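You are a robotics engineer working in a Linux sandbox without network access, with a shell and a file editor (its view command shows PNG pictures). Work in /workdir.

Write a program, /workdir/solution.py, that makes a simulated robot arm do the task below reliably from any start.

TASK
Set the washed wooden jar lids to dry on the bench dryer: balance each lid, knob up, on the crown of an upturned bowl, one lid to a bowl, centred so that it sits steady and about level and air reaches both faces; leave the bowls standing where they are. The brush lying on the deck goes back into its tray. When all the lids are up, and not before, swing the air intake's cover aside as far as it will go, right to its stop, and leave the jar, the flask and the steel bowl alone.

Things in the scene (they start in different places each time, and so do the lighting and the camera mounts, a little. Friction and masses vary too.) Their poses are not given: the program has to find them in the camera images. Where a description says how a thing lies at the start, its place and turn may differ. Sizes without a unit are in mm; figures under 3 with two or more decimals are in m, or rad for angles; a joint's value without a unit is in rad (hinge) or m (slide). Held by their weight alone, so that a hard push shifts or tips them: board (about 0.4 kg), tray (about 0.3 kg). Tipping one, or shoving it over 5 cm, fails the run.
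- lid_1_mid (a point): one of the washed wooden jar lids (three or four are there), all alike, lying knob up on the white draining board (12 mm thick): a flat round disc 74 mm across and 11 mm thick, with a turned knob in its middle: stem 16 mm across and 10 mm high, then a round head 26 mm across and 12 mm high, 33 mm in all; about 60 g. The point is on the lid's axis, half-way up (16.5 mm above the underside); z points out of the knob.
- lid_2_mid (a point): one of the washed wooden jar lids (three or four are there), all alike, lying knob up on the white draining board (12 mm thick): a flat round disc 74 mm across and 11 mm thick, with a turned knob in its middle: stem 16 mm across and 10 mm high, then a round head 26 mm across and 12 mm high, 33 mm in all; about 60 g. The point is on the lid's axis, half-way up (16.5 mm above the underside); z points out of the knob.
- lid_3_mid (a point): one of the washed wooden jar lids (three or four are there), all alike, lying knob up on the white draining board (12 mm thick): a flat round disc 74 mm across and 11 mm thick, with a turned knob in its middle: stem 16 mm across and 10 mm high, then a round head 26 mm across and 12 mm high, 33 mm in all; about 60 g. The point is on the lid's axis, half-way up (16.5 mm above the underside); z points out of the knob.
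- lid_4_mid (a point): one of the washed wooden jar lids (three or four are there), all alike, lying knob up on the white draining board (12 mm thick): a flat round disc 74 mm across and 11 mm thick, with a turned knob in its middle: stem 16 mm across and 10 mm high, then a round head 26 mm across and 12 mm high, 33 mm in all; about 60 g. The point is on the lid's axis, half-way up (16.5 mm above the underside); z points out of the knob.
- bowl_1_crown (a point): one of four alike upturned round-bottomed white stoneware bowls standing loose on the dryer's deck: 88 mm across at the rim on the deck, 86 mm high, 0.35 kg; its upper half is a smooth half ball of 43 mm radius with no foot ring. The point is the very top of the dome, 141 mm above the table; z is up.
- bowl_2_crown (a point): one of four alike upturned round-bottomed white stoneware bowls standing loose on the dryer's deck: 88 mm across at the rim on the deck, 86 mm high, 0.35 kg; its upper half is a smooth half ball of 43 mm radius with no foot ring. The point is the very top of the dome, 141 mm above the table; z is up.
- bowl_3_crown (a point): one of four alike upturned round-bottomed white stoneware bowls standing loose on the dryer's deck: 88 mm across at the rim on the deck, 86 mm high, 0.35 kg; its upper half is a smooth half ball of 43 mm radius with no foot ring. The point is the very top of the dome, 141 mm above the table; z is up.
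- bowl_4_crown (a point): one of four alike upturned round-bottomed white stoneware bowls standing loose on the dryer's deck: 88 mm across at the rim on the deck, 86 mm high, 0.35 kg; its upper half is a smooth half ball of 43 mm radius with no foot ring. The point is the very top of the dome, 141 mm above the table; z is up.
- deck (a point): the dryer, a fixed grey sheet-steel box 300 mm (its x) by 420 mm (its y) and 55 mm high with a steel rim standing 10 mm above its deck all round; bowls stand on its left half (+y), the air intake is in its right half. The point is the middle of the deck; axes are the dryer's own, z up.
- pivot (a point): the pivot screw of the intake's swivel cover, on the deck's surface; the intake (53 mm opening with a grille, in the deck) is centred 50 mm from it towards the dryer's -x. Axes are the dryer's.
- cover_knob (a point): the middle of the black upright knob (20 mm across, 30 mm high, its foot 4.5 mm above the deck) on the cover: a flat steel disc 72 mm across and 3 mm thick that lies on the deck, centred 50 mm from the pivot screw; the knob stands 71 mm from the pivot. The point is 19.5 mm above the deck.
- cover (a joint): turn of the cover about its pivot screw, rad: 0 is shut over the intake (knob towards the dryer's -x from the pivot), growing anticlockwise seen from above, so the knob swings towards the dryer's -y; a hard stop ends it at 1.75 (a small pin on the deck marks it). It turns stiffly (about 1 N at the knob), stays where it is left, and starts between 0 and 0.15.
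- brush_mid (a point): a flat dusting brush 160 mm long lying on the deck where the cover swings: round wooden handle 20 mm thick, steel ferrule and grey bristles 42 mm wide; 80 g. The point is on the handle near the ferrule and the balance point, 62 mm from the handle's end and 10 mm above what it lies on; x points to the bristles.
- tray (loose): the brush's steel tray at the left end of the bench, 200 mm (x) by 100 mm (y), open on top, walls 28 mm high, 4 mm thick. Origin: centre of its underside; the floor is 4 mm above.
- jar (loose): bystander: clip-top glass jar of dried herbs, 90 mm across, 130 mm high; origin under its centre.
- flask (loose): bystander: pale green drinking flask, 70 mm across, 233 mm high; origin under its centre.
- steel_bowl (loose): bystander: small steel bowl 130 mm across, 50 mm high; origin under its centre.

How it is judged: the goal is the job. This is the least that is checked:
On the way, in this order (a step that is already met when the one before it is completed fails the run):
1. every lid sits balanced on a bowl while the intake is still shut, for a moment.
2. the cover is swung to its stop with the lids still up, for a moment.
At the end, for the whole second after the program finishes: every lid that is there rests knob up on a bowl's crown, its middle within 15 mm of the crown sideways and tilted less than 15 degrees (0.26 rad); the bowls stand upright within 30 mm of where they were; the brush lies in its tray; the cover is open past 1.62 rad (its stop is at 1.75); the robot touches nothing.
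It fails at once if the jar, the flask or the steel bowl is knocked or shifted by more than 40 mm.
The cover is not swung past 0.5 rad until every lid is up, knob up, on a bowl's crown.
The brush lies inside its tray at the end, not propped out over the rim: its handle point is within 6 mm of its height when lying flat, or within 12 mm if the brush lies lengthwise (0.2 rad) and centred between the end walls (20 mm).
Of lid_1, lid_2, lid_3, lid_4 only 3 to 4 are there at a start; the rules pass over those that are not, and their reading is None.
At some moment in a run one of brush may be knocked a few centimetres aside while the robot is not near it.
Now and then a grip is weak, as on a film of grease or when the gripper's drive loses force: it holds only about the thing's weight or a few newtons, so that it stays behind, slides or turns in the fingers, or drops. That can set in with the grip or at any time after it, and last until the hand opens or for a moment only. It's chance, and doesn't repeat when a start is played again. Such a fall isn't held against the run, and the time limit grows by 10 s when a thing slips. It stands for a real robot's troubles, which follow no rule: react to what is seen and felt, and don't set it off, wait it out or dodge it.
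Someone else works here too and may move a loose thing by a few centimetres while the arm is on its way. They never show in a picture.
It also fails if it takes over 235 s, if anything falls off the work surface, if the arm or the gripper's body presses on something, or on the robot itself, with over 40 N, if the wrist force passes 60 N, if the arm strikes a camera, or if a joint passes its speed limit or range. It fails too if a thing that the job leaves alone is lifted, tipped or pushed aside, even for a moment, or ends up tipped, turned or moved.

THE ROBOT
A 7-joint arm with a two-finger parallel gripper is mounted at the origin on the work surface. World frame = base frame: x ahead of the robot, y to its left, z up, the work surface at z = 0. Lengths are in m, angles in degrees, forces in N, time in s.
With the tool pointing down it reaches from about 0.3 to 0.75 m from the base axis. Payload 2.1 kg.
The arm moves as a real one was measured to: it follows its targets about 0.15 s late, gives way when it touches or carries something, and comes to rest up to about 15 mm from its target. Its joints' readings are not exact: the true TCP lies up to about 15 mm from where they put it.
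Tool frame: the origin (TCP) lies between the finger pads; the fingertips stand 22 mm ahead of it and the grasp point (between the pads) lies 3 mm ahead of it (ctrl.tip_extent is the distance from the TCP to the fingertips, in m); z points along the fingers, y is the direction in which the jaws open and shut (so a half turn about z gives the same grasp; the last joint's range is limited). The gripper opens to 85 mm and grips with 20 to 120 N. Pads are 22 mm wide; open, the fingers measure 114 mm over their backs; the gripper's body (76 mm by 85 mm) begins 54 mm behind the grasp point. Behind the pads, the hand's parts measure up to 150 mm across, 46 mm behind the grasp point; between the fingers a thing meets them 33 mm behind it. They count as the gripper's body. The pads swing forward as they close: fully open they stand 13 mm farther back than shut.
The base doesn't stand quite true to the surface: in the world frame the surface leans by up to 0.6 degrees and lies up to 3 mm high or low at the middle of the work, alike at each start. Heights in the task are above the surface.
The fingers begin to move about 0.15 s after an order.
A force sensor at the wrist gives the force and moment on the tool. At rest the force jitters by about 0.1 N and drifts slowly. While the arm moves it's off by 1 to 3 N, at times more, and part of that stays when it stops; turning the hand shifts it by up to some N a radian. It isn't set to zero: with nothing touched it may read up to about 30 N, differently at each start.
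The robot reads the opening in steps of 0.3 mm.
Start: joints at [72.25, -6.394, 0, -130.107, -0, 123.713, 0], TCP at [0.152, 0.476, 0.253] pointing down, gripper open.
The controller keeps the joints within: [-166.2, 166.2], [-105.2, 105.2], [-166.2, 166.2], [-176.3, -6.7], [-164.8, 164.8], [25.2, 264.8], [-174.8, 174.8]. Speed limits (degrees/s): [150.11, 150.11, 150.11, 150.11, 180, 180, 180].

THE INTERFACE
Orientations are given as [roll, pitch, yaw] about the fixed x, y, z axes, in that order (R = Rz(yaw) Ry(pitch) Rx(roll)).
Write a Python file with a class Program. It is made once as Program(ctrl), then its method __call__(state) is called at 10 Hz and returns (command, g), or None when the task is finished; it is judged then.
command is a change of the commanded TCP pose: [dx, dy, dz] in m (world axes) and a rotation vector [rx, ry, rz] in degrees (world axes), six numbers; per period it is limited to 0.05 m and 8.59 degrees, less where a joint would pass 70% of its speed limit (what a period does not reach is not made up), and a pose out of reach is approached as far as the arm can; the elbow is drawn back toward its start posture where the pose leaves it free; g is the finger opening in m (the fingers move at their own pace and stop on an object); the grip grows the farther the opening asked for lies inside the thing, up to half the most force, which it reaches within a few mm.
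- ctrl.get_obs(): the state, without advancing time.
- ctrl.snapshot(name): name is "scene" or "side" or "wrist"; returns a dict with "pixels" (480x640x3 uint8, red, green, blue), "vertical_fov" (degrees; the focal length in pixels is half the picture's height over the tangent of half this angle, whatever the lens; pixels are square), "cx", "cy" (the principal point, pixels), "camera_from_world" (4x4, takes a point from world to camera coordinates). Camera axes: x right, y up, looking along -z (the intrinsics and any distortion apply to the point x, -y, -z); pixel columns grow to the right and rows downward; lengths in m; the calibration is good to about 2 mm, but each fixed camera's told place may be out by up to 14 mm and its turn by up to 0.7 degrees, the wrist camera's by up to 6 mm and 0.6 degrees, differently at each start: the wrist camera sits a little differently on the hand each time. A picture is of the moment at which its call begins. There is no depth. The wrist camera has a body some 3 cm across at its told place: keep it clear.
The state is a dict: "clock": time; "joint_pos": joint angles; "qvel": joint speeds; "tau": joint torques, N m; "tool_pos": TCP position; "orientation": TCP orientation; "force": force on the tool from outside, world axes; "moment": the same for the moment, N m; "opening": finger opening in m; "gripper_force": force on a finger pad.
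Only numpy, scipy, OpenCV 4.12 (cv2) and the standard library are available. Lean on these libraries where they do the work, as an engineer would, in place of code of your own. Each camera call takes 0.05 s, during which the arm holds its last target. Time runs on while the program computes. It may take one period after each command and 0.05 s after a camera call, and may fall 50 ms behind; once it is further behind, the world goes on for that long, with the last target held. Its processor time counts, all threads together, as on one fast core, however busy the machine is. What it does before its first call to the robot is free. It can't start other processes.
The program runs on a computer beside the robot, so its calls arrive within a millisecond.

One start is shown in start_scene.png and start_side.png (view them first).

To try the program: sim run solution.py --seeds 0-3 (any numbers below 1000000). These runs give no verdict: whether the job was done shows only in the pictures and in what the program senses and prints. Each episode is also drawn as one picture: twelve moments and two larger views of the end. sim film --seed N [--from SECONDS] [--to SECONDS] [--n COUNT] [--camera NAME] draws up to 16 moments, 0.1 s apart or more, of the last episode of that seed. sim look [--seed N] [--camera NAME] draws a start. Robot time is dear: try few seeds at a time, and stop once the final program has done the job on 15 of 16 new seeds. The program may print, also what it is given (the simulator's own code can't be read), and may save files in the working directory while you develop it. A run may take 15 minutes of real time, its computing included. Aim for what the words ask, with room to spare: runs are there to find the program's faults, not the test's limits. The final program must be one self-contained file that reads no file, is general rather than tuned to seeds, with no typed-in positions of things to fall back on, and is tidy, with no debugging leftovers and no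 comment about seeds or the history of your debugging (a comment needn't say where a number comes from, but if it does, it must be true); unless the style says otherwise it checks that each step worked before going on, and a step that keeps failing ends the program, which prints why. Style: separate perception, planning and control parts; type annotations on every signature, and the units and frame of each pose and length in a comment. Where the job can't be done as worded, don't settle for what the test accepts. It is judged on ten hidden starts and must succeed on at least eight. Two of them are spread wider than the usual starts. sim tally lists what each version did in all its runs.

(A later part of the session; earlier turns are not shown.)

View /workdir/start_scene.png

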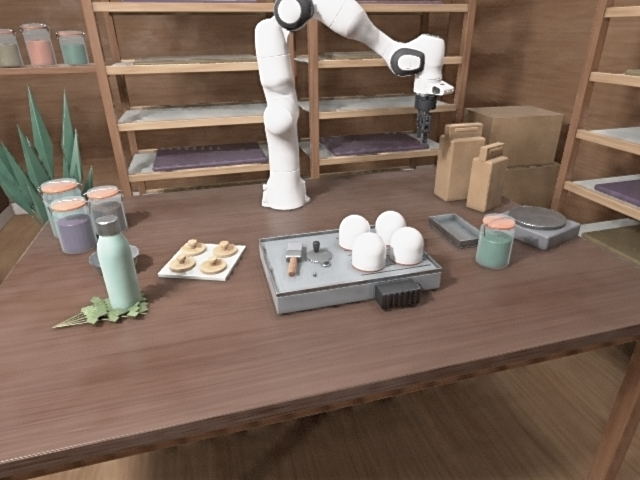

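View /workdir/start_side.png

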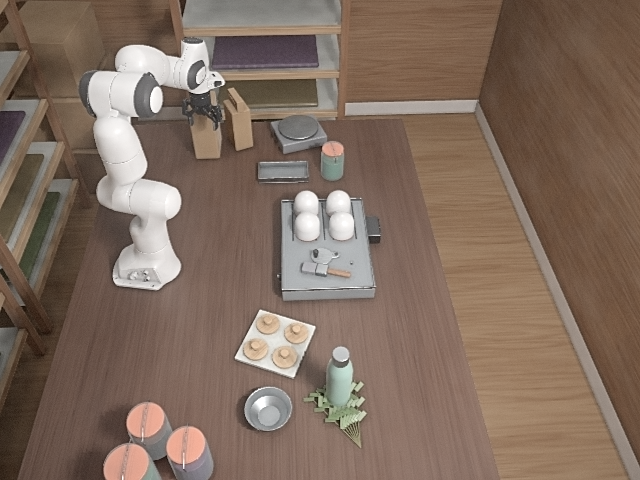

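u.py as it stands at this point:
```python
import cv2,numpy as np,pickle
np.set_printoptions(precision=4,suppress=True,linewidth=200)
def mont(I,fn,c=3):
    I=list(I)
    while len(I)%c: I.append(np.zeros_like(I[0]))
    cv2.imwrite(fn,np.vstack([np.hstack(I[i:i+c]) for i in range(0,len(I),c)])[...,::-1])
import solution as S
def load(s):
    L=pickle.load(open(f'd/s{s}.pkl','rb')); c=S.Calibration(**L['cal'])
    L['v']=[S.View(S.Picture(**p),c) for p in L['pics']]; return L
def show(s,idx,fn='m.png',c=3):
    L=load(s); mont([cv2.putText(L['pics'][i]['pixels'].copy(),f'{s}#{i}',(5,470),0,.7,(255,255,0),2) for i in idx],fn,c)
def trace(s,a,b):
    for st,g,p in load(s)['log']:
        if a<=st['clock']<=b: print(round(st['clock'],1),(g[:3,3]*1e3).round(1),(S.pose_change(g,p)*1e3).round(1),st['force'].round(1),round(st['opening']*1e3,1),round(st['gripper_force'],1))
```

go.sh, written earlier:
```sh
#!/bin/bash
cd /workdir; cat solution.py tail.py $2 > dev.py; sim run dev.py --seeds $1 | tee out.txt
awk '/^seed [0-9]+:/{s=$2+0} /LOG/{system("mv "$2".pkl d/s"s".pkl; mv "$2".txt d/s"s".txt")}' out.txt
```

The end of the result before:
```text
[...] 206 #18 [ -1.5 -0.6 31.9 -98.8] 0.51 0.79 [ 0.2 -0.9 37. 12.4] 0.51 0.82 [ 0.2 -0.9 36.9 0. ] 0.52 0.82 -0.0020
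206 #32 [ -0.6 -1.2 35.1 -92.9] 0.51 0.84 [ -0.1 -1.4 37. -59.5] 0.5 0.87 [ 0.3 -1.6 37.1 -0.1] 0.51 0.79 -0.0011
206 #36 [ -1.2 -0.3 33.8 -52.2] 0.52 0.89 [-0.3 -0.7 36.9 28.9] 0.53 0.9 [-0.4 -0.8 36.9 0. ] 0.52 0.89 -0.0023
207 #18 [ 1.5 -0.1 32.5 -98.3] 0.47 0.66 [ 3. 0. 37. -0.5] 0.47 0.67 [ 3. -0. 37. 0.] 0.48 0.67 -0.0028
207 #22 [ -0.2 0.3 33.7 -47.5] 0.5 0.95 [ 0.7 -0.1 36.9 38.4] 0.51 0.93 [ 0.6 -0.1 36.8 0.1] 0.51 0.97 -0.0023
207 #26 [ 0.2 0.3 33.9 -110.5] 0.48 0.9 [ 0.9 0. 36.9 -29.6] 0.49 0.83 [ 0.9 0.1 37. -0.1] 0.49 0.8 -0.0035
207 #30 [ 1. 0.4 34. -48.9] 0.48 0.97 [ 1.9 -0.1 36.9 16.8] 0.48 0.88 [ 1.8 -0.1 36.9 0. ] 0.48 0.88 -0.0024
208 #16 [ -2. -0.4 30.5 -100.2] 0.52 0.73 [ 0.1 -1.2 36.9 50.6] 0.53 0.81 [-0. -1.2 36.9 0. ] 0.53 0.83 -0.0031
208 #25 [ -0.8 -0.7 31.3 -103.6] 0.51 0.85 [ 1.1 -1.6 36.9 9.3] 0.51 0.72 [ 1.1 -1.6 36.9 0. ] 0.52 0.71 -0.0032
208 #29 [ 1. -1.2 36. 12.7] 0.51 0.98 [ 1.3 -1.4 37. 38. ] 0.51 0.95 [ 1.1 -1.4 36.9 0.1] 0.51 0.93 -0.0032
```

```bash
cd /workdir; cat > a10.py <<'E'
from u import *
fo=S.fit_outline
V=[]
for s in ['F8',100,101,102,103,104,105]+list(range(200,209)):
    L=load(s);V+=[(s,t.split()[1],L['v'][int(t.split()[1][1:])]) for t in L['txt'] if 'lid_in_hand' in t]
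odd=[('F8','#36'),('F8','#50'),(101,'#16'),(201,'#16'),(100,'#28')]
for name in('norm','lin'):
    R=[]
    def f(v,ch,*a,**k):
        if name=='lin': ch=cv2.GaussianBlur(v.picture.pixels.astype(np.float32)@np.float32([-.45,1.45,-1])/330,(0,0),1.3)
        r=fo(v,ch,*a,**k,slack=3);R.append([*r.params*1e3,r.support]);return r
    S.fit_outline=f
    for s,i,v in V: S.lid_in_hand(v)
    R=np.array(R).reshape(-1,3,5);o=np.array([(s,i) in odd for s,i,v in V])
    print(name);print(R[~o].mean(0).round(1),R[~o].std(0).round(1),R[~o].min(0).round(2),R[~o].max(0).round(1),R[o].reshape(-1,15).round(1),sep='\n')
E
python3 a10.py
```

```text
norm
[[ -0.7  -0.3  33.2 -76.5   0.9]
 [  0.6  -0.8  36.9   5.1   0.9]
 [  0.6  -0.8  36.9  -0.    0.9]]
[[ 1.4  0.6  2.8 51.7  0.1]
 [ 1.1  0.4  0.  47.3  0. ]
 [ 1.1  0.5  0.1  0.1  0. ]]
[[  -3.95   -1.19   27.5  -163.83    0.82]
 [  -2.06   -1.79   36.89  -96.32    0.81]
 [  -1.94   -1.78   36.84   -0.1     0.83]]
[[ 3.9  1.2 39.5 62.5  1. ]
 [ 3.6  0.  37.1 94.8  1. ]
 [ 3.7  0.1 37.1  0.1  1. ]]
[[  -4.6    0.1   34.5 -195.3    1.    -3.8   -0.    36.9 -163.1    0.8   -3.8   -0.    36.9 -163.1    0.8]
 [  -2.     0.4   33.2 -149.5    1.    -0.6    0.2   36.9  -87.2    1.     0.     0.2   37.    -0.1    0.9]
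 [   2.4    0.3   38.4  -11.7    1.     1.9    0.4   37.   -38.9    0.9    2.2    0.4   37.1   -0.1    1. ]
 [  -2.6   -0.9   39.2 -105.5    0.9   -3.2   -0.4   37.  -135.3    0.9   -3.2   -0.4   37.  -135.3    0.9]
 [   0.6   -0.5   39.4  -56.1    0.9   -0.3   -0.4   37.  -101.1    1.    -0.3   -0.4   37.  -101.1    1. ]]
lin
[[  -0.4    0.3   33.8 -108.2    1. ]
 [   0.5   -0.1   36.9  -52.8    1. ]
 [   0.6   -0.    37.   -15.     1. ]]
[[ 0.9  0.3  1.8 36.4  0. ]
 [ 1.1  0.4  0.  41.   0. ]
 [ 1.1  0.4  0.  46.1  0.1]]
[[  -2.55   -0.55   26.96 -173.01    0.84]
 [  -2.15   -0.92   36.86 -260.95    0.76]
 [  -2.07   -0.73   36.87 -260.95    0.8 ]]
[[  2.5   1.   37.4 -21.6   1. ]
 [  3.7   0.7  37.   15.8   1. ]
 [  3.7   0.7  37.1   0.    1. ]]
[[  -4.4    0.7   33.3 -240.1    0.8   -3.9    0.6   37.  -144.9    0.8   -3.9    0.6   37.  -144.9    0.8]
 [  -0.5    1.3   35.8 -129.5    0.9   -0.2    1.2   37.  -104.2    0.9   -0.2    1.2   37.  -104.2    0.9]
 [   1.     0.7   34.4 -151.8    0.9    1.9    0.5   36.9 -107.8    1.     1.9    0.5   36.9 -107.8    1. ]
 [  -1.6   -0.4   42.1 -117.9    1.    -3.3    0.4   37.1 -187.7    0.9   -1.6   -0.4   42.1 -117.9    1. ]
 [  -0.     0.2   37.7 -169.4    1.    -0.3    0.3   37.  -178.4    1.    -0.3    0.3   37.  -178.4    1. ]]
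```

```bash
cd /workdir && cat ed.py go.sh && cat solution.py | sed -n 1,760p
```

```bash
cd /workdir && sed -n 760,1160p solution.py
```

```bash
cd /workdir && sed -n 1160,1600p solution.py
```

```text
class Ed:
    def __enter__(s): s.t=open('solution.py').read(); return s
    def __exit__(s,e,*a):
        if e is None: open('solution.py','w').write(s.t)
    def r(s,a,b):
        assert s.t.count(a)==1,(s.t.count(a),a); s.t=s.t.replace(a,b)
    def cut(s,a,b,new):
        assert s.t.count(a)==1,(s.t.count(a),a); i=s.t.index(a); j=s.t.index(b,i+1); s.t=s.t[:i]+new+s.t[j:]
#!/bin/bash
cd /workdir; cat solution.py tail.py $2 > dev.py; sim run dev.py --seeds $1 | tee out.txt
awk '/^seed [0-9]+:/{s=$2+0} /LOG/{system("mv "$2".pkl d/s"s".pkl; mv "$2".txt d/s"s".txt")}' out.txt
"""Put the brush in its tray, balance the lids on the bowls, then open the dryer's intake.

Units: m, rad, N, s and pixels, unless a comment says otherwise.
Frames:
  base    the robot's own frame, in which it reports its state;
  bench   the base frame after self-calibration, with the work surface at z = 0;
  tool    origin at the TCP, z along the fingers, y along the jaws;
  camera  x right, y down, z ahead.
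A pose is a 4x4 matrix; a placement is (x, y, heading) in the bench frame.
"""
from collections import deque
from dataclasses import dataclass, field
from functools import cached_property
from itertools import product
from typing import Any, Callable, Generator, Iterable, NamedTuple, Optional, Sequence

import cv2
import numpy as np
from numpy.typing import ArrayLike
from scipy.optimize import differential_evolution, least_squares
from scipy.spatial.transform import Rotation

Array = np.ndarray
Command = tuple[Array, float]  # TCP step (m and degrees, base axes), finger opening (m)
Steps = Generator[Command, None, Any]  # a behaviour: yields one command a period
Outline = tuple[Array, Array]  # contour points (m) and their outward unit normals

# Sizes of things (m); a name ending in _Z is a height in the bench frame.
BOARD_Z = 0.012
LID_RADIUS, LID_THICKNESS, LID_HEIGHT, LID_HEAD_RADIUS = 0.037, 0.011, 0.033, 0.013
DECK_SIZE, DECK_Z, DECK_RIM_Z = (0.300, 0.420), 0.055, 0.065
DOME_RADIUS, BOWL_RADIUS, CROWN_Z = 0.043, 0.044, 0.141
DOME_Z = CROWN_Z - DOME_RADIUS
COVER_RADIUS, COVER_ARM, COVER_LUG_RADIUS, SCREW_RADIUS = 0.036, 0.050, 0.013, 0.007
COVER_Z, KNOB_TOP_Z, KNOB_RADIUS, KNOB_ARM = 0.0595, 0.0895, 0.010, 0.071
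COVER_STOP = 1.75  # rad from shut
STOP_PIN, STOP_PIN_RADIUS, STOP_PIN_Z = (0.049, -0.041, 0), 0.004, 0.075  # from the pivot, dryer axes
BRUSH_LENGTH, BRUSH_WIDTH, HANDLE_LENGTH, HANDLE_RADIUS = 0.160, 0.042, 0.077, 0.010
BRUSH_SEAM = 0.036  # where the ferrule meets the bristles, along the brush from its middle
BRUSH_GRIP = -0.019  # where the handle is gripped, along the brush from its middle
TRAY_SIZE, TRAY_FLOOR_Z, TRAY_RIM_Z = (0.200, 0.100), 0.004, 0.028
FLASK_SIZE, JAR_SIZE, STEEL_BOWL_SIZE = (0.035, 0.233), (0.045, 0.130), (0.065, 0.050)  # radius, height

# The robot.
PERIOD = 0.1
LINKS = ((0, 0.333, 0), (0, 0, -90), (0, 0.316, 90), (0.0825, 0, 90), (-0.0825, 0.384, -90),
         (0, 0, 90), (0.088, 0.2584, 90))  # modified DH to the TCP: a (m), d (m), alpha (degrees)
BASE_RADIUS, MAX_OPENING = 0.1, 0.085  # m
TIP = 0.022  # shut fingertips along tool z (m)
LID_GRIP = 0.037  # a carried lid's underside along tool z (m)
CAMERA_MOUNT = np.array([-0.069, 0.022, -0.120])  # nominal wrist camera place (m, tool frame)
UP = np.array([0.0, 0.0, 1.0])


class StepFailed(Exception):
    """A step of the job cannot be completed; the message says why."""


# ======================================================================================
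# Geometry
# ======================================================================================

def make_pose(position: ArrayLike, rotvec: ArrayLike = (0, 0, 0)) -> Array:
    """Pose from a position (m) and a rotation vector (rad), both in the parent frame."""
    pose = np.eye(4)
    pose[:3, :3] = Rotation.from_rotvec(rotvec).as_matrix()
    pose[:3, 3] = position
    return pose


def displaced(pose: Array, shift: ArrayLike, rotvec: ArrayLike = (0, 0, 0)) -> Array:
    """The pose shifted (m) and turned (rad) about its own origin, along its parent's axes."""
    result = make_pose(pose[:3, 3] + shift, rotvec)
    result[:3, :3] = result[:3, :3] @ pose[:3, :3]
    return result


def pose_change(start: Array, end: Array) -> Array:
    """Shift (m) and rotation vector (rad), in parent axes, that displace start to end."""
    turn = Rotation.from_matrix(end[:3, :3] @ start[:3, :3].T)
    return np.r_[end[:3, 3] - start[:3, 3], turn.as_rotvec()]


def transform(pose: Array, points: ArrayLike) -> Array:
    """Points (m) of the pose's own frame, expressed in its parent frame."""
    return np.asarray(points) @ pose[:3, :3].T + pose[:3, 3]


def placed(placement: Array, z: float = 0.0) -> Array:
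    """Bench pose of a level thing with the given placement, at height z (m)."""
    return make_pose([placement[0], placement[1], z], UP * placement[2])


def local_xy(placement: Array, point: Array) -> Array:
    """A bench point (m) in the plane frame of a placement."""
    return transform(np.linalg.inv(placed(placement)), at_height(point, 0.0))[:2]


def at_height(point: ArrayLike, z: float) -> Array:
    """The bench point (m) straight above or below the given one, at height z."""
    return np.array([point[0], point[1], z])


def flat_distance(first: Array, second: Array) -> float:
    """Horizontal distance (m) between two bench points."""
    return float(np.linalg.norm(first[:2] - second[:2]))


def distinct(points: Iterable[Array]) -> list[Array]:
    """Bench points (m) without those that repeat an earlier one."""
    kept: list[Array] = []
    for point in points:
        if all(flat_distance(point, other) > 0.05 for other in kept):
            kept.append(point)
    return kept


def unit(vectors: Array) -> Array:
    return vectors / np.maximum(np.linalg.norm(vectors, axis=-1, keepdims=True), 1e-12)


def wrap(angle: float, period: float = 2 * np.pi) -> float:
    return (angle + period / 2) % period - period / 2


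def spokes(count: int, start: float = 0.0, end: float = 2 * np.pi) -> Array:
    """Unit vectors in the xy plane, spread evenly between two angles (rad)."""
    angles = start + (np.arange(count) + 0.5) * (end - start) / count
    return np.c_[np.cos(angles), np.sin(angles), np.zeros(count)]


def ring_about(axes: Array, count: int) -> Array:
    """Unit vectors spread evenly around each unit axis, square to it; shape (..., count, 3)."""
    across = unit(np.cross(axes, [1.0, 0.013, 0.007]))
    return spokes(count)[:, :2] @ np.stack([across, np.cross(axes, across)], axis=-2)


def angle_between(first: Array, second: Array) -> float:
    """Angle (rad) between two unit vectors."""
    return float(np.arccos(np.clip(first @ second, -1, 1)))


def forward_kinematics(joints: Array) -> Array:
    """TCP pose (m, base frame) for joint angles (rad)."""
    pose = np.eye(4)
    for (a, d, alpha), angle in zip(LINKS, joints):
        ca, sa = np.cos(np.radians(alpha)), np.sin(np.radians(alpha))
        c, s = np.cos(angle), np.sin(angle)
        pose = pose @ np.array([[c, -s, 0, a], [s * ca, c * ca, -sa, -sa * d],
                                [s * sa, c * sa, ca, ca * d], [0, 0, 0, 1]])
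    return pose


# ======================================================================================
# Perception: pictures and self-calibration
# ======================================================================================

@dataclass
class Picture:
    """A wrist camera picture with the robot's readings of the same moment."""
    pixels: Array  # RGB
    focal: float  # pixels
    centre: Array  # principal point (pixels)
    joints: Array  # as read (rad)
    mount: Array  # told camera pose (m, tool frame)
    opening: float  # m


def take_picture(ctrl: Any) -> Picture:
    state, shot = ctrl.get_obs(), ctrl.snapshot("wrist")
    joints = np.radians(state["joint_pos"])
    camera = np.linalg.inv(shot["camera_from_world"]) @ np.diag([1.0, -1, -1, 1])  # base frame
    focal = shot["pixels"].shape[0] / 2 / np.tan(np.radians(shot["vertical_fov"]) / 2)
    return Picture(shot["pixels"], focal, np.array([shot["cx"], shot["cy"]]), joints,
                   np.linalg.inv(forward_kinematics(joints)) @ camera, state["opening"])


@dataclass
class Calibration:
    """Corrections that take the robot's readings into the bench frame."""
    joint_offsets: Array = field(default_factory=lambda: np.zeros(7))  # rad
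    base: Array = field(default_factory=lambda: np.eye(4))  # base pose (m, bench frame)
    camera: Array = field(default_factory=lambda: np.eye(4))  # true pose (m, told camera frame)

    def tool_pose(self, joints: Array) -> Array:
        """TCP pose (m, bench frame) for joint readings (rad)."""
        return self.base @ forward_kinematics(joints + self.joint_offsets)


class View:
    """A picture posed in the bench frame, and the colour channels that things are found in."""

    def __init__(self, picture: Picture, calibration: Calibration) -> None:
        self.picture = picture
        self.tool = calibration.tool_pose(picture.joints)  # pose (m, bench frame)
        self.camera = self.tool @ picture.mount @ calibration.camera  # pose (m, bench frame)
        self.eye = self.camera[:3, 3]

    def project(self, points: Array) -> Array:
        """Pixels of bench points (m)."""
        local = (points - self.eye) @ self.camera[:3, :3]
        depth = np.maximum(local[..., 2:], 1e-3)
        return local[..., :2] / depth * self.picture.focal + self.picture.centre

    def _contrast(self, first: int, second: int) -> Array:
        rgb = self.picture.pixels.astype(np.float32)
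        return (rgb[..., first] - rgb[..., second]) / (rgb[..., first] + rgb[..., second] + 10)

    @cached_property
    def warmth(self) -> Array:
        """Red against blue: high on any wood, about zero on steel."""
        return self._contrast(0, 2)

    @cached_property
    def yellowness(self) -> Array:
        """High on the lids' pale wood, about zero on both the red-brown table and grey things."""
        return cv2.GaussianBlur(self._contrast(1, 2) + 0.55 * self._contrast(1, 0), (0, 0), 1.3)

    @cached_property
    def pale_green(self) -> Array:
        """1 where the colour is that of the flask or the jar, else 0."""
        return np.float32((self._contrast(1, 0) > 0.025) & (np.abs(self._contrast(1, 2) - 0.05) < 0.04))

    @cached_property
    def not_table(self) -> Array:
        """From 0 on the table's wood to 1 on grey or white things."""
        wood = max(float(np.percentile(self.warmth[self.clear > 0], 75)), 0.05)
        return np.clip(1.3 - 1.6 * self.warmth / wood, 0, 1)

    @cached_property
    def creaminess(self) -> Array:
        """Brightness that favours warm white stoneware over blue-grey steel."""
        return self.picture.pixels.astype(np.float32) @ np.float32([2, 0, -1]) / 255

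    @cached_property
    def steeliness(self) -> Array:
        """Brightness that favours steel over wood."""
        return self.picture.pixels.astype(np.float32) @ np.float32([-1, 0, 2]) / 255

    @cached_property
    def brightness(self) -> Array:
        return cv2.cvtColor(self.picture.pixels, cv2.COLOR_RGB2GRAY).astype(np.float32) / 255

    @cached_property
    def lid_wood(self) -> Array:
        """1 where the colour is that of the lids' wood, else 0."""
        hsv = cv2.cvtColor(cv2.blur(self.picture.pixels, (3, 3)), cv2.COLOR_RGB2HSV)
        return np.float32((cv2.inRange(hsv, (12, 45, 60), (27, 170, 255)) > 0) & (self.yellowness > 0.041))

    def outside(self, *bodies: Array) -> Array:
        """1 where the view is not covered by the convex hull of a body's points (m, bench frame)."""
        covered = np.zeros(self.picture.pixels.shape[:2], np.uint8)
        for body in bodies:
            pixels = self.project(body)
            if np.abs(pixels).max() < 1e4:
                cv2.fillConvexPoly(covered, cv2.convexHull(pixels.astype(np.int32)), 1)
        return 1 - cv2.dilate(covered, np.ones((5, 5))).astype(np.float32)

    @cached_property
    def clear(self) -> Array:
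        """1 where the gripper does not block the view, else 0."""
        pad, tip = self.picture.opening / 2, fingertip_reach(self.picture.opening)
        profile = ((pad, tip), (pad + 0.013, tip), (pad, tip - 0.05), (pad + 0.024, tip - 0.05))
        finger = np.array([(x, y, z) for x in (-0.012, 0.012) for y, z in profile])  # m, tool frame
        clear = self.outside(transform(self.tool, finger), transform(self.tool, finger * [1, -1, 1]))
        knuckles = self.project(transform(self.tool, [-0.012, 0, tip - 0.047]))
        clear[int(knuckles[1]):] = 0
        return clear


def fingertip_reach(opening: float) -> float:
    """How far (m) the fingertips stand along tool z at an opening (m)."""
    return TIP - 0.013 * (opening / MAX_OPENING) ** 2.5


def sample(channel: Array, pixels: Array) -> Array:
    """Values of an image channel at a 2-D array of pixel positions; 0 outside the image."""
    return cv2.remap(channel, pixels.astype(np.float32), None, cv2.INTER_LINEAR)


def calibrate(sightings: Sequence[tuple[View, list[Array]]]) -> tuple[Calibration, float]:
    """Bundle-adjust joint offsets, camera mount and base lean on things seen from several poses.

    Each view comes with the centres it shows (m, bench frame, at their known heights).
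    Returns the calibration and the median error that it leaves (pixels).
    """
    landmarks: list[Array] = []
    tracks = []
    for view, points in sightings:
        indices = []
        for point in points:
            gaps = [np.linalg.norm(point - landmark) for landmark in landmarks]
            if min(gaps, default=np.inf) > 0.042:
                landmarks.append(point)
                gaps.append(0.0)
            indices.append(int(np.argmin(gaps)))
        if points:
            tracks.append((view.picture, indices, view.project(np.array(points))))
    # Expected spread of: joint offsets, camera shift and turn, base height and lean, landmarks.
    spread = np.r_[[0.012] * 7, [0.003] * 3, [0.006] * 3, 0.004, [0.006] * 2,
                   [0.05] * (2 * len(landmarks))]
    pixel_noise = 0.25

    def unpack(scaled: Array) -> tuple[Calibration, Array]:
        x = scaled * spread
        points = np.array(landmarks) + np.pad(x[16:].reshape(-1, 2), ((0, 0), (0, 1)))
        return Calibration(x[:7], make_pose(UP * x[13], [x[14], x[15], 0]),
                           make_pose(x[7:10], x[10:13])), points

    def residuals(scaled: Array) -> Array:
        calibration, points = unpack(scaled)
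        errors = [View(picture, calibration).project(points[indices]) - pixels
                  for picture, indices, pixels in tracks]
        return np.r_[np.concatenate(errors).ravel() / pixel_noise, scaled]

    rough = least_squares(residuals, np.zeros(len(spread)), loss="soft_l1", f_scale=8, max_nfev=15)
    fine = least_squares(residuals, rough.x, loss="cauchy", f_scale=2.5, max_nfev=15)
    return unpack(fine.x)[0], float(np.median(np.abs(fine.fun[:-len(spread)]))) * pixel_noise
< truncated lines 330-509 >
...:
    """Points (m, bench frame) that span a lid's disc and the top of its knob."""
    rings = [(radius, z) for radius in (LID_RADIUS, 0.028, 0.019) for z in (0, LID_THICKNESS)]
    return np.vstack([lid.centre + z * lid.axis + radius * ring_about(lid.axis, 24)
                      for radius, z in (*rings, (LID_HEAD_RADIUS, LID_HEIGHT))])


def disc_outline(middles: Array, axes: Array, eye: Array, count: int = 72) -> Outline:
    """Silhouettes, seen from eye, of lid discs with the given middles and axes (m, bench frame)."""
    normals = ring_about(axes, count)
    middles, axes = middles[..., None, :], axes[..., None, :]
    points = middles + (LID_RADIUS - 0.0004) * normals  # the silhouette shows slightly undersize
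    side = -np.sign(np.sum((eye - points) * normals, -1) * np.sum((eye - middles) * axes, -1))
    return points + side[..., None] * axes * LID_THICKNESS / 2, normals


def fit_level_lid(view: View, guess: Array, height_spread: float = 0.0002) -> Fit:
    """Fit the middle of a level lid's underside (m, bench frame)."""
    return fit_outline(view, view.yellowness,
                       lambda p: disc_outline(p + UP * LID_THICKNESS / 2, UP, view.eye),
                       guess, [0.02, 0.02, height_spread], (9, 5, 4), min_step=0.005)


def lid_spots(view: View, z: float, known: Sequence[Array] = ()) -> list[Array]:
    """Bench points (m) at height z on lid-sized patches of lid wood, outside the known bodies."""
    top = TopView(view, at_height(view.eye, z), 0.45, 0.002, view.clear * view.outside(*known))
    wood = cv2.medianBlur(np.uint8(top.image(view.lid_wood) > 0.5), 5)
    _, labels, stats, _ = cv2.connectedComponentsWithStats(wood)
    area = stats[:, cv2.CC_STAT_AREA] * top.cell ** 2 / (np.pi * LID_RADIUS ** 2)  # in lids
    wood[((area < 0.15) | (area > 4.5))[labels]] = 0
    return top.peaks(cv2.distanceTransform(wood, cv2.DIST_L2, 5) * top.cell, 0.006, 0.055)


def find_level_lids(view: View, z: float) -> list[Array]:
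    """Underside centres (m, bench frame) of the lids that lie about level at height z (m)."""
    lids: list[Array] = []
    for spot in lid_spots(view, z + LID_THICKNESS / 2):
        fit = fit_level_lid(view, at_height(spot, z), height_spread=0.02)
        if fit.good(0.7, 0.65) and abs(fit.params[2] - z) < 0.035:
            lids.append(along_sight(view, fit.params, z))
    return distinct(lids)


def lid_in_hand(view: View) -> Optional[Array]:
    """Pose (m, tool frame) of the gripped lid's underside, z out of it; None if it hangs too far off.

    A weak grip lets the lid slide along the fingers and pitch about the jaw axis. The pitch shows
    in the disc's far edge, which is seen through the gap between the fingers.
    """
    def underside(params: Array) -> Array:
        return make_pose(params[:3], [0, params[3], 0])

    def outline(params: Array) -> Outline:
        pose = view.tool @ underside(params)
        return disc_outline(transform(pose, -UP * LID_THICKNESS / 2), -pose[:3, 2], view.eye, 120)

    gap = [(x, y, LID_GRIP - LID_THICKNESS) for x in (0.02, 0.056) for y in (-0.014, -0.004)]
    clear = np.maximum(view.clear, 1 - view.outside(transform(view.tool, gap)))

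    def fitted(slid: bool, pitched: bool) -> Fit:
        spread = [0.01, 0.003, 0.01 if slid else 0.0002, 0.15 if pitched else 0.001]
        return fit_outline(view, view.yellowness, outline, [0, 0, LID_GRIP, 0], spread, (14, 8, 4),
                           min_step=0.005, clear=clear)

    # Small slides and pitches are within the noise; the lid is then taken to sit as it was gripped.
    fit = fitted(fitted(True, True).params[2] > LID_GRIP + 0.004, abs(fitted(False, True).params[3]) > 0.1)
    usable = fit.good(0.3, 0.5) and np.hypot(*fit.params[:2]) < 0.009 and abs(fit.params[3]) < 0.3
    return underside(fit.params) if usable else None


def lid_evidence(view: View, middles: Array, axes: Array, bleed: Array) -> tuple[Array, Array]:
    """Scores of supposed lids (disc middles and axes; m, bench frame): for shape, and for a knob.

    bleed is how far (m) each lid's colour is supposed to spread beyond its true silhouette.
    """
    def drop(channel: Array, points: Array, normals: Array, step: float) -> Array:
        pixels = view.project(points)
        offsets = step * unit(view.project(points + 1e-3 * normals) - pixels)
        return sample(channel, pixels - offsets) - sample(channel, pixels + offsets)

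    points, normals = disc_outline(middles, axes, view.eye, 24)
    outward = np.cross(np.cross(axes[:, None], normals), view.eye - points)
    outward = unit(outward * np.sum(outward * (points - middles[:, None]), -1, keepdims=True))
    points = points + bleed[:, None, None] * outward
    border = np.mean([drop(view.lid_wood, points, outward, step) for step in (1.5, 4, 9)], axis=(0, 2))
    normals = ring_about(axes, 24)
    head = (middles + (LID_HEIGHT - LID_THICKNESS / 2) * axes)[:, None]
    filled = sample(view.lid_wood, view.project(head + 0.008 * normals[:, ::3])).mean(axis=1)
    rim = head + LID_HEAD_RADIUS * normals
    edge = np.clip(drop(view.brightness, rim, normals, 1.5) / 0.04, -1, 1).mean(axis=1)
    facing = np.sum(unit(view.eye - middles) * axes, axis=1) > 0.5
    return border * (0.4 + 0.6 * filled), facing * (edge - 0.3)


def find_lid(views: Sequence[View], near: Array) -> Optional[Lid]:
    """A lid lying any way up around a bench point (m), from two or more views."""
    def lids(x: Array, axis: Array) -> tuple[Array, Array]:
        turns = Rotation.from_rotvec(x[3:5].T @ ring_about(axis, 4)[:2])
        return x[:3].T, turns.apply(axis)

    def search(middle: Array, reach: ArrayLike, axis: Array, lean: float,
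               knob_weight: float) -> tuple[float, Array, Array]:
        def cost(x: Array) -> Array:
            shape, knob = np.mean([lid_evidence(view, *lids(x, axis), x[5]) for view in views], axis=0)
            return -shape - knob_weight * knob

        bounds = [*zip(middle - reach, middle + reach), (-lean, lean), (-lean, lean), (-0.0015, 0.003)]
        best = differential_evolution(cost, bounds, popsize=15, maxiter=50, tol=0.003, seed=0,
                                      recombination=0.9, polish=False, vectorized=True,
                                      updating="deferred")
        return -best.fun, *lids(best.x, axis)

    start, reach = at_height(near, 0.07), np.array([0.04, 0.04, 0.09])
    level = search(start, reach, UP, 0.02, 0.0)
    leaning = max((search(start, reach, axis, 0.9, 0.0) for axis in (UP, *unit(spokes(3) + 0.3 * UP))),
                  key=lambda found: found[0])
    score, middle, axis = max((search(middle, [0.004, 0.004, 0.008], sign * axis, 0.2, 0.3)
                               for _, middle, axis in (level, leaning) for sign in (1, -1)),
                              key=lambda found: found[0])
    return Lid(middle - axis * LID_THICKNESS / 2, axis) if score > 0.4 else None


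class Brush(NamedTuple):
    placement: Array  # of its middle, heading to the bristles
    z: float  # height of its middle (m, bench frame)


def brush_outline() -> Outline:
    """Outline (m) of the brush in its own frame: origin at its middle, x to the bristles."""
    end, neck = BRUSH_LENGTH / 2, HANDLE_LENGTH - BRUSH_LENGTH / 2
    half = np.array([(end, BRUSH_WIDTH / 2), (neck, BRUSH_WIDTH / 2 - 0.0015),
                     (neck, HANDLE_RADIUS - 0.001), (-end, HANDLE_RADIUS - 0.001)])
    return polygon_outline(np.vstack([half, half[::-1] * [1, -1]]), 0.004)


def brush_patch(view: View, channel: Array, brush: Brush, along: Array, half_width: float) -> Array:
    """A channel on top of the brush: a row across it (m) for each place along it (m, brush frame)."""
    points = [[(x, y, 0.004) for y in np.linspace(-half_width, half_width, 7)] for x in along]
    return sample(channel, view.project(transform(placed(brush.placement, brush.z), points)))


def head_evidence(view: View, brush: Brush) -> float:
    """From 0 to 1: whether the brush's head is grey, with a dark seam where the bristles start."""
    strip = brush_patch(view, view.brightness, brush, BRUSH_SEAM + np.linspace(-0.008, 0.008, 25), 0.015)
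    dip = np.minimum(strip[:4].mean(axis=0), strip[-4:].mean(axis=0)) - strip[4:-4].min(axis=0)
    grey = brush_patch(view, view.warmth, brush, np.linspace(0.01, 0.07, 7), 0.012) < 0.1
    return float((0.3 + 0.7 * np.mean(dip > 0.025)) * grey.mean())


def handle_is_at(view: View, brush: Brush) -> bool:
    """Whether the view shows wood where the handle is to be gripped, and the steel ferrule beyond."""
    handle = brush_patch(view, view.warmth, brush, BRUSH_GRIP + np.linspace(-0.01, 0.01, 5), 0.004)
    ferrule = brush_patch(view, view.warmth, brush, np.linspace(0.008, 0.02, 3), 0.004)
    return bool(np.percentile(handle, 15) - np.percentile(ferrule, 85) > 0.06)


def handle_spots(view: View, centre: Array) -> list[tuple[Array, float]]:
    """Handle-shaped patches of wood level with a bench point (m): middle, and either heading (rad)."""
    top = TopView(view, centre, 0.3, 0.002)
    ridge = cv2.morphologyEx(cv2.blur(top.image(view.warmth), (2, 2)), cv2.MORPH_TOPHAT,
                             cv2.getStructuringElement(cv2.MORPH_ELLIPSE, (19, 19)))
    spots = []
    for mask in (ridge > 0.06, ridge > 0.11, ridge > 0.18, top.image(view.yellowness) > 0.035):
        contours, _ = cv2.findContours(np.uint8(mask), cv2.RETR_LIST, cv2.CHAIN_APPROX_SIMPLE)
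        for (column, row), sides, degrees in map(cv2.minAreaRect, contours):
            if 0.055 < max(sides) * top.cell < 0.115 and 0.012 < min(sides) * top.cell < 0.034:
                heading = np.radians(degrees + 90 * (sides[1] > sides[0]))
                spots += [(top.points[round(row), round(column)], heading + turn) for turn in (0, np.pi)]
    return spots


def find_brush(view: View, near: Array, floor_z: Callable[[Array], float]) -> Optional[Brush]:
    """The brush around a bench point (m); floor_z gives the height (m) of what lies below a point."""
    shape = brush_outline()
    spots = handle_spots(view, at_height(near, floor_z(near) + HANDLE_RADIUS))
    for lift, height_spread in ((0.0, 0.002), (0.06, 0.03)):  # on the floor, or else on top of something
        best, best_score = None, 0.95
        for spot, heading in spots:
            handle = along_sight(view, spot, floor_z(spot) + HANDLE_RADIUS + lift)
            middle = transform(placed(np.r_[handle[:2], heading]), [(BRUSH_LENGTH - HANDLE_LENGTH) / 2, 0, 0])
            fit = fit_outline(view, view.steeliness, lambda p: moved_outline(placed(p, p[3]), shape),
                              [*middle[:2], heading, handle[2]], [0.01, 0.01, 0.1, height_spread],
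                              (6, 4, 3), signed=False)
            brush = Brush(fit.params[:3], fit.params[3])
            score = fit.support * fit.seen + head_evidence(view, brush)
            if fit.good(0.7, 0.4) and score > best_score:
                best, best_score = brush, score
        if best is not None:
            return best
    return None


def cover_outline() -> Outline:
    """Edges of the cover (m): x from the pivot to the knob, z as in the bench frame."""
    disc, lug, ring = spokes(32, -2.6, 2.6), spokes(8, np.pi / 2, 3 * np.pi / 2), spokes(14)
    return joined((COVER_RADIUS * disc + [COVER_ARM, 0, COVER_Z], disc),
                  (COVER_LUG_RADIUS * lug + UP * COVER_Z, lug),
                  (SCREW_RADIUS * ring + UP * (COVER_Z + 0.003), ring),
                  (KNOB_RADIUS * ring + [KNOB_ARM, 0, KNOB_TOP_Z], ring))


def find_cover(view: View, near: Array, reach: float, headings: Array) -> Optional[Array]:
    """Placement of the cover (its pivot, heading to the knob), within reach (m) of a bench point."""
    shape = cover_outline()
    pivots = TopView(view, at_height(near, 0.0), reach, 0.0025).points.reshape(-1, 1, 3)
    smooth = cv2.GaussianBlur(view.brightness, (0, 0), 1.0)
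    guesses = []
    for heading in headings:
        points, normals = moved_outline(placed(np.array([0, 0, heading])), shape)
        inner, outer = (sample(smooth, view.project(pivots + (points + step * normals)))
                        for step in (-0.002, 0.002))
        score = np.minimum(np.abs(inner - outer), 0.1).mean(axis=1)
        guesses.append((score.max(), *pivots[score.argmax(), 0, :2], heading))
    fit = fit_outline(view, view.brightness, lambda p: moved_outline(placed(p), shape),
                      max(guesses)[1:], [0.01, 0.01, 0.1], (5, 3, 3), signed=False)
    return fit.params if fit.good(0.7, 0.55) else None


def find_green_cylinder(views: Sequence[View], near: Array, size: tuple[float, float]) -> list[Array]:
    """The foot (m, bench frame) of the flask or jar (radius, height) around a bench point, if seen."""
    green, seen = 0.0, 0.0
    for view, z in product(views, np.linspace(0.1, 0.65, 6) * size[1]):
        top = TopView(view, at_height(near, z), 0.35, 0.005)
        green, seen = green + top.image(view.pale_green), seen + top.clear
    score = cv2.GaussianBlur(green / (seen + 1), (0, 0), size[0] / 2 / top.cell)
    return [at_height(peak, 0.0) for peak in top.peaks(score, 0.35, 0.1)[:1]]


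def find_steel_bowl(view: View, near: Array) -> list[Array]:
    """The foot (m, bench frame) of the steel bowl around a bench point, if seen."""
    radius, height = STEEL_BOWL_SIZE
    top = TopView(view, at_height(near, height), 0.33, 0.004)
    score = top.match(top.image(view.not_table, unseen=0.5),
                      lambda xy: radius - np.linalg.norm(xy, axis=2), radius)
    return [at_height(peak, 0.0) for peak in top.peaks(score, 0.45, 0.1)[:1]]


# ======================================================================================
# Planning
# ======================================================================================

TRAVEL_Z = 0.235  # TCP height (m, bench frame) at which a carried lid clears the lids already up
JAW_MARGIN = 0.025  # how much wider than a thing the jaws open for it (m)
WRIST_RANGE = np.radians(160)  # of the hand's yaw, either side of the direction the arm reaches in
MAX_LEAN = np.radians(60)  # of the fingers from the vertical
CENTRED = 0.005  # a lid this near (m) to its crown leans by less than about 7 degrees
# TCP positions (m, bench frame) from which the left, middle and right of the reach are searched.
SEARCH_LEFT, SEARCH_MIDDLE, SEARCH_RIGHT = (0.47, 0.36, 0.38), (0.55, 0.02, 0.45), (0.48, -0.33, 0.38)


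class Grasp(NamedTuple):
    pose: Array  # TCP pose (m, bench frame)
    width: float  # of the thing between the pads (m)
    margin: float = JAW_MARGIN  # m

    @property
    def opening(self) -> float:
        """Finger opening (m) with which the thing is approached and let go."""
        return min(self.width + self.margin, MAX_OPENING)


def hand_down(position: ArrayLike, yaw: float = 0.0) -> Array:
    """TCP pose (m, bench frame) with the fingers pointing down and tool x at a yaw (rad)."""
```

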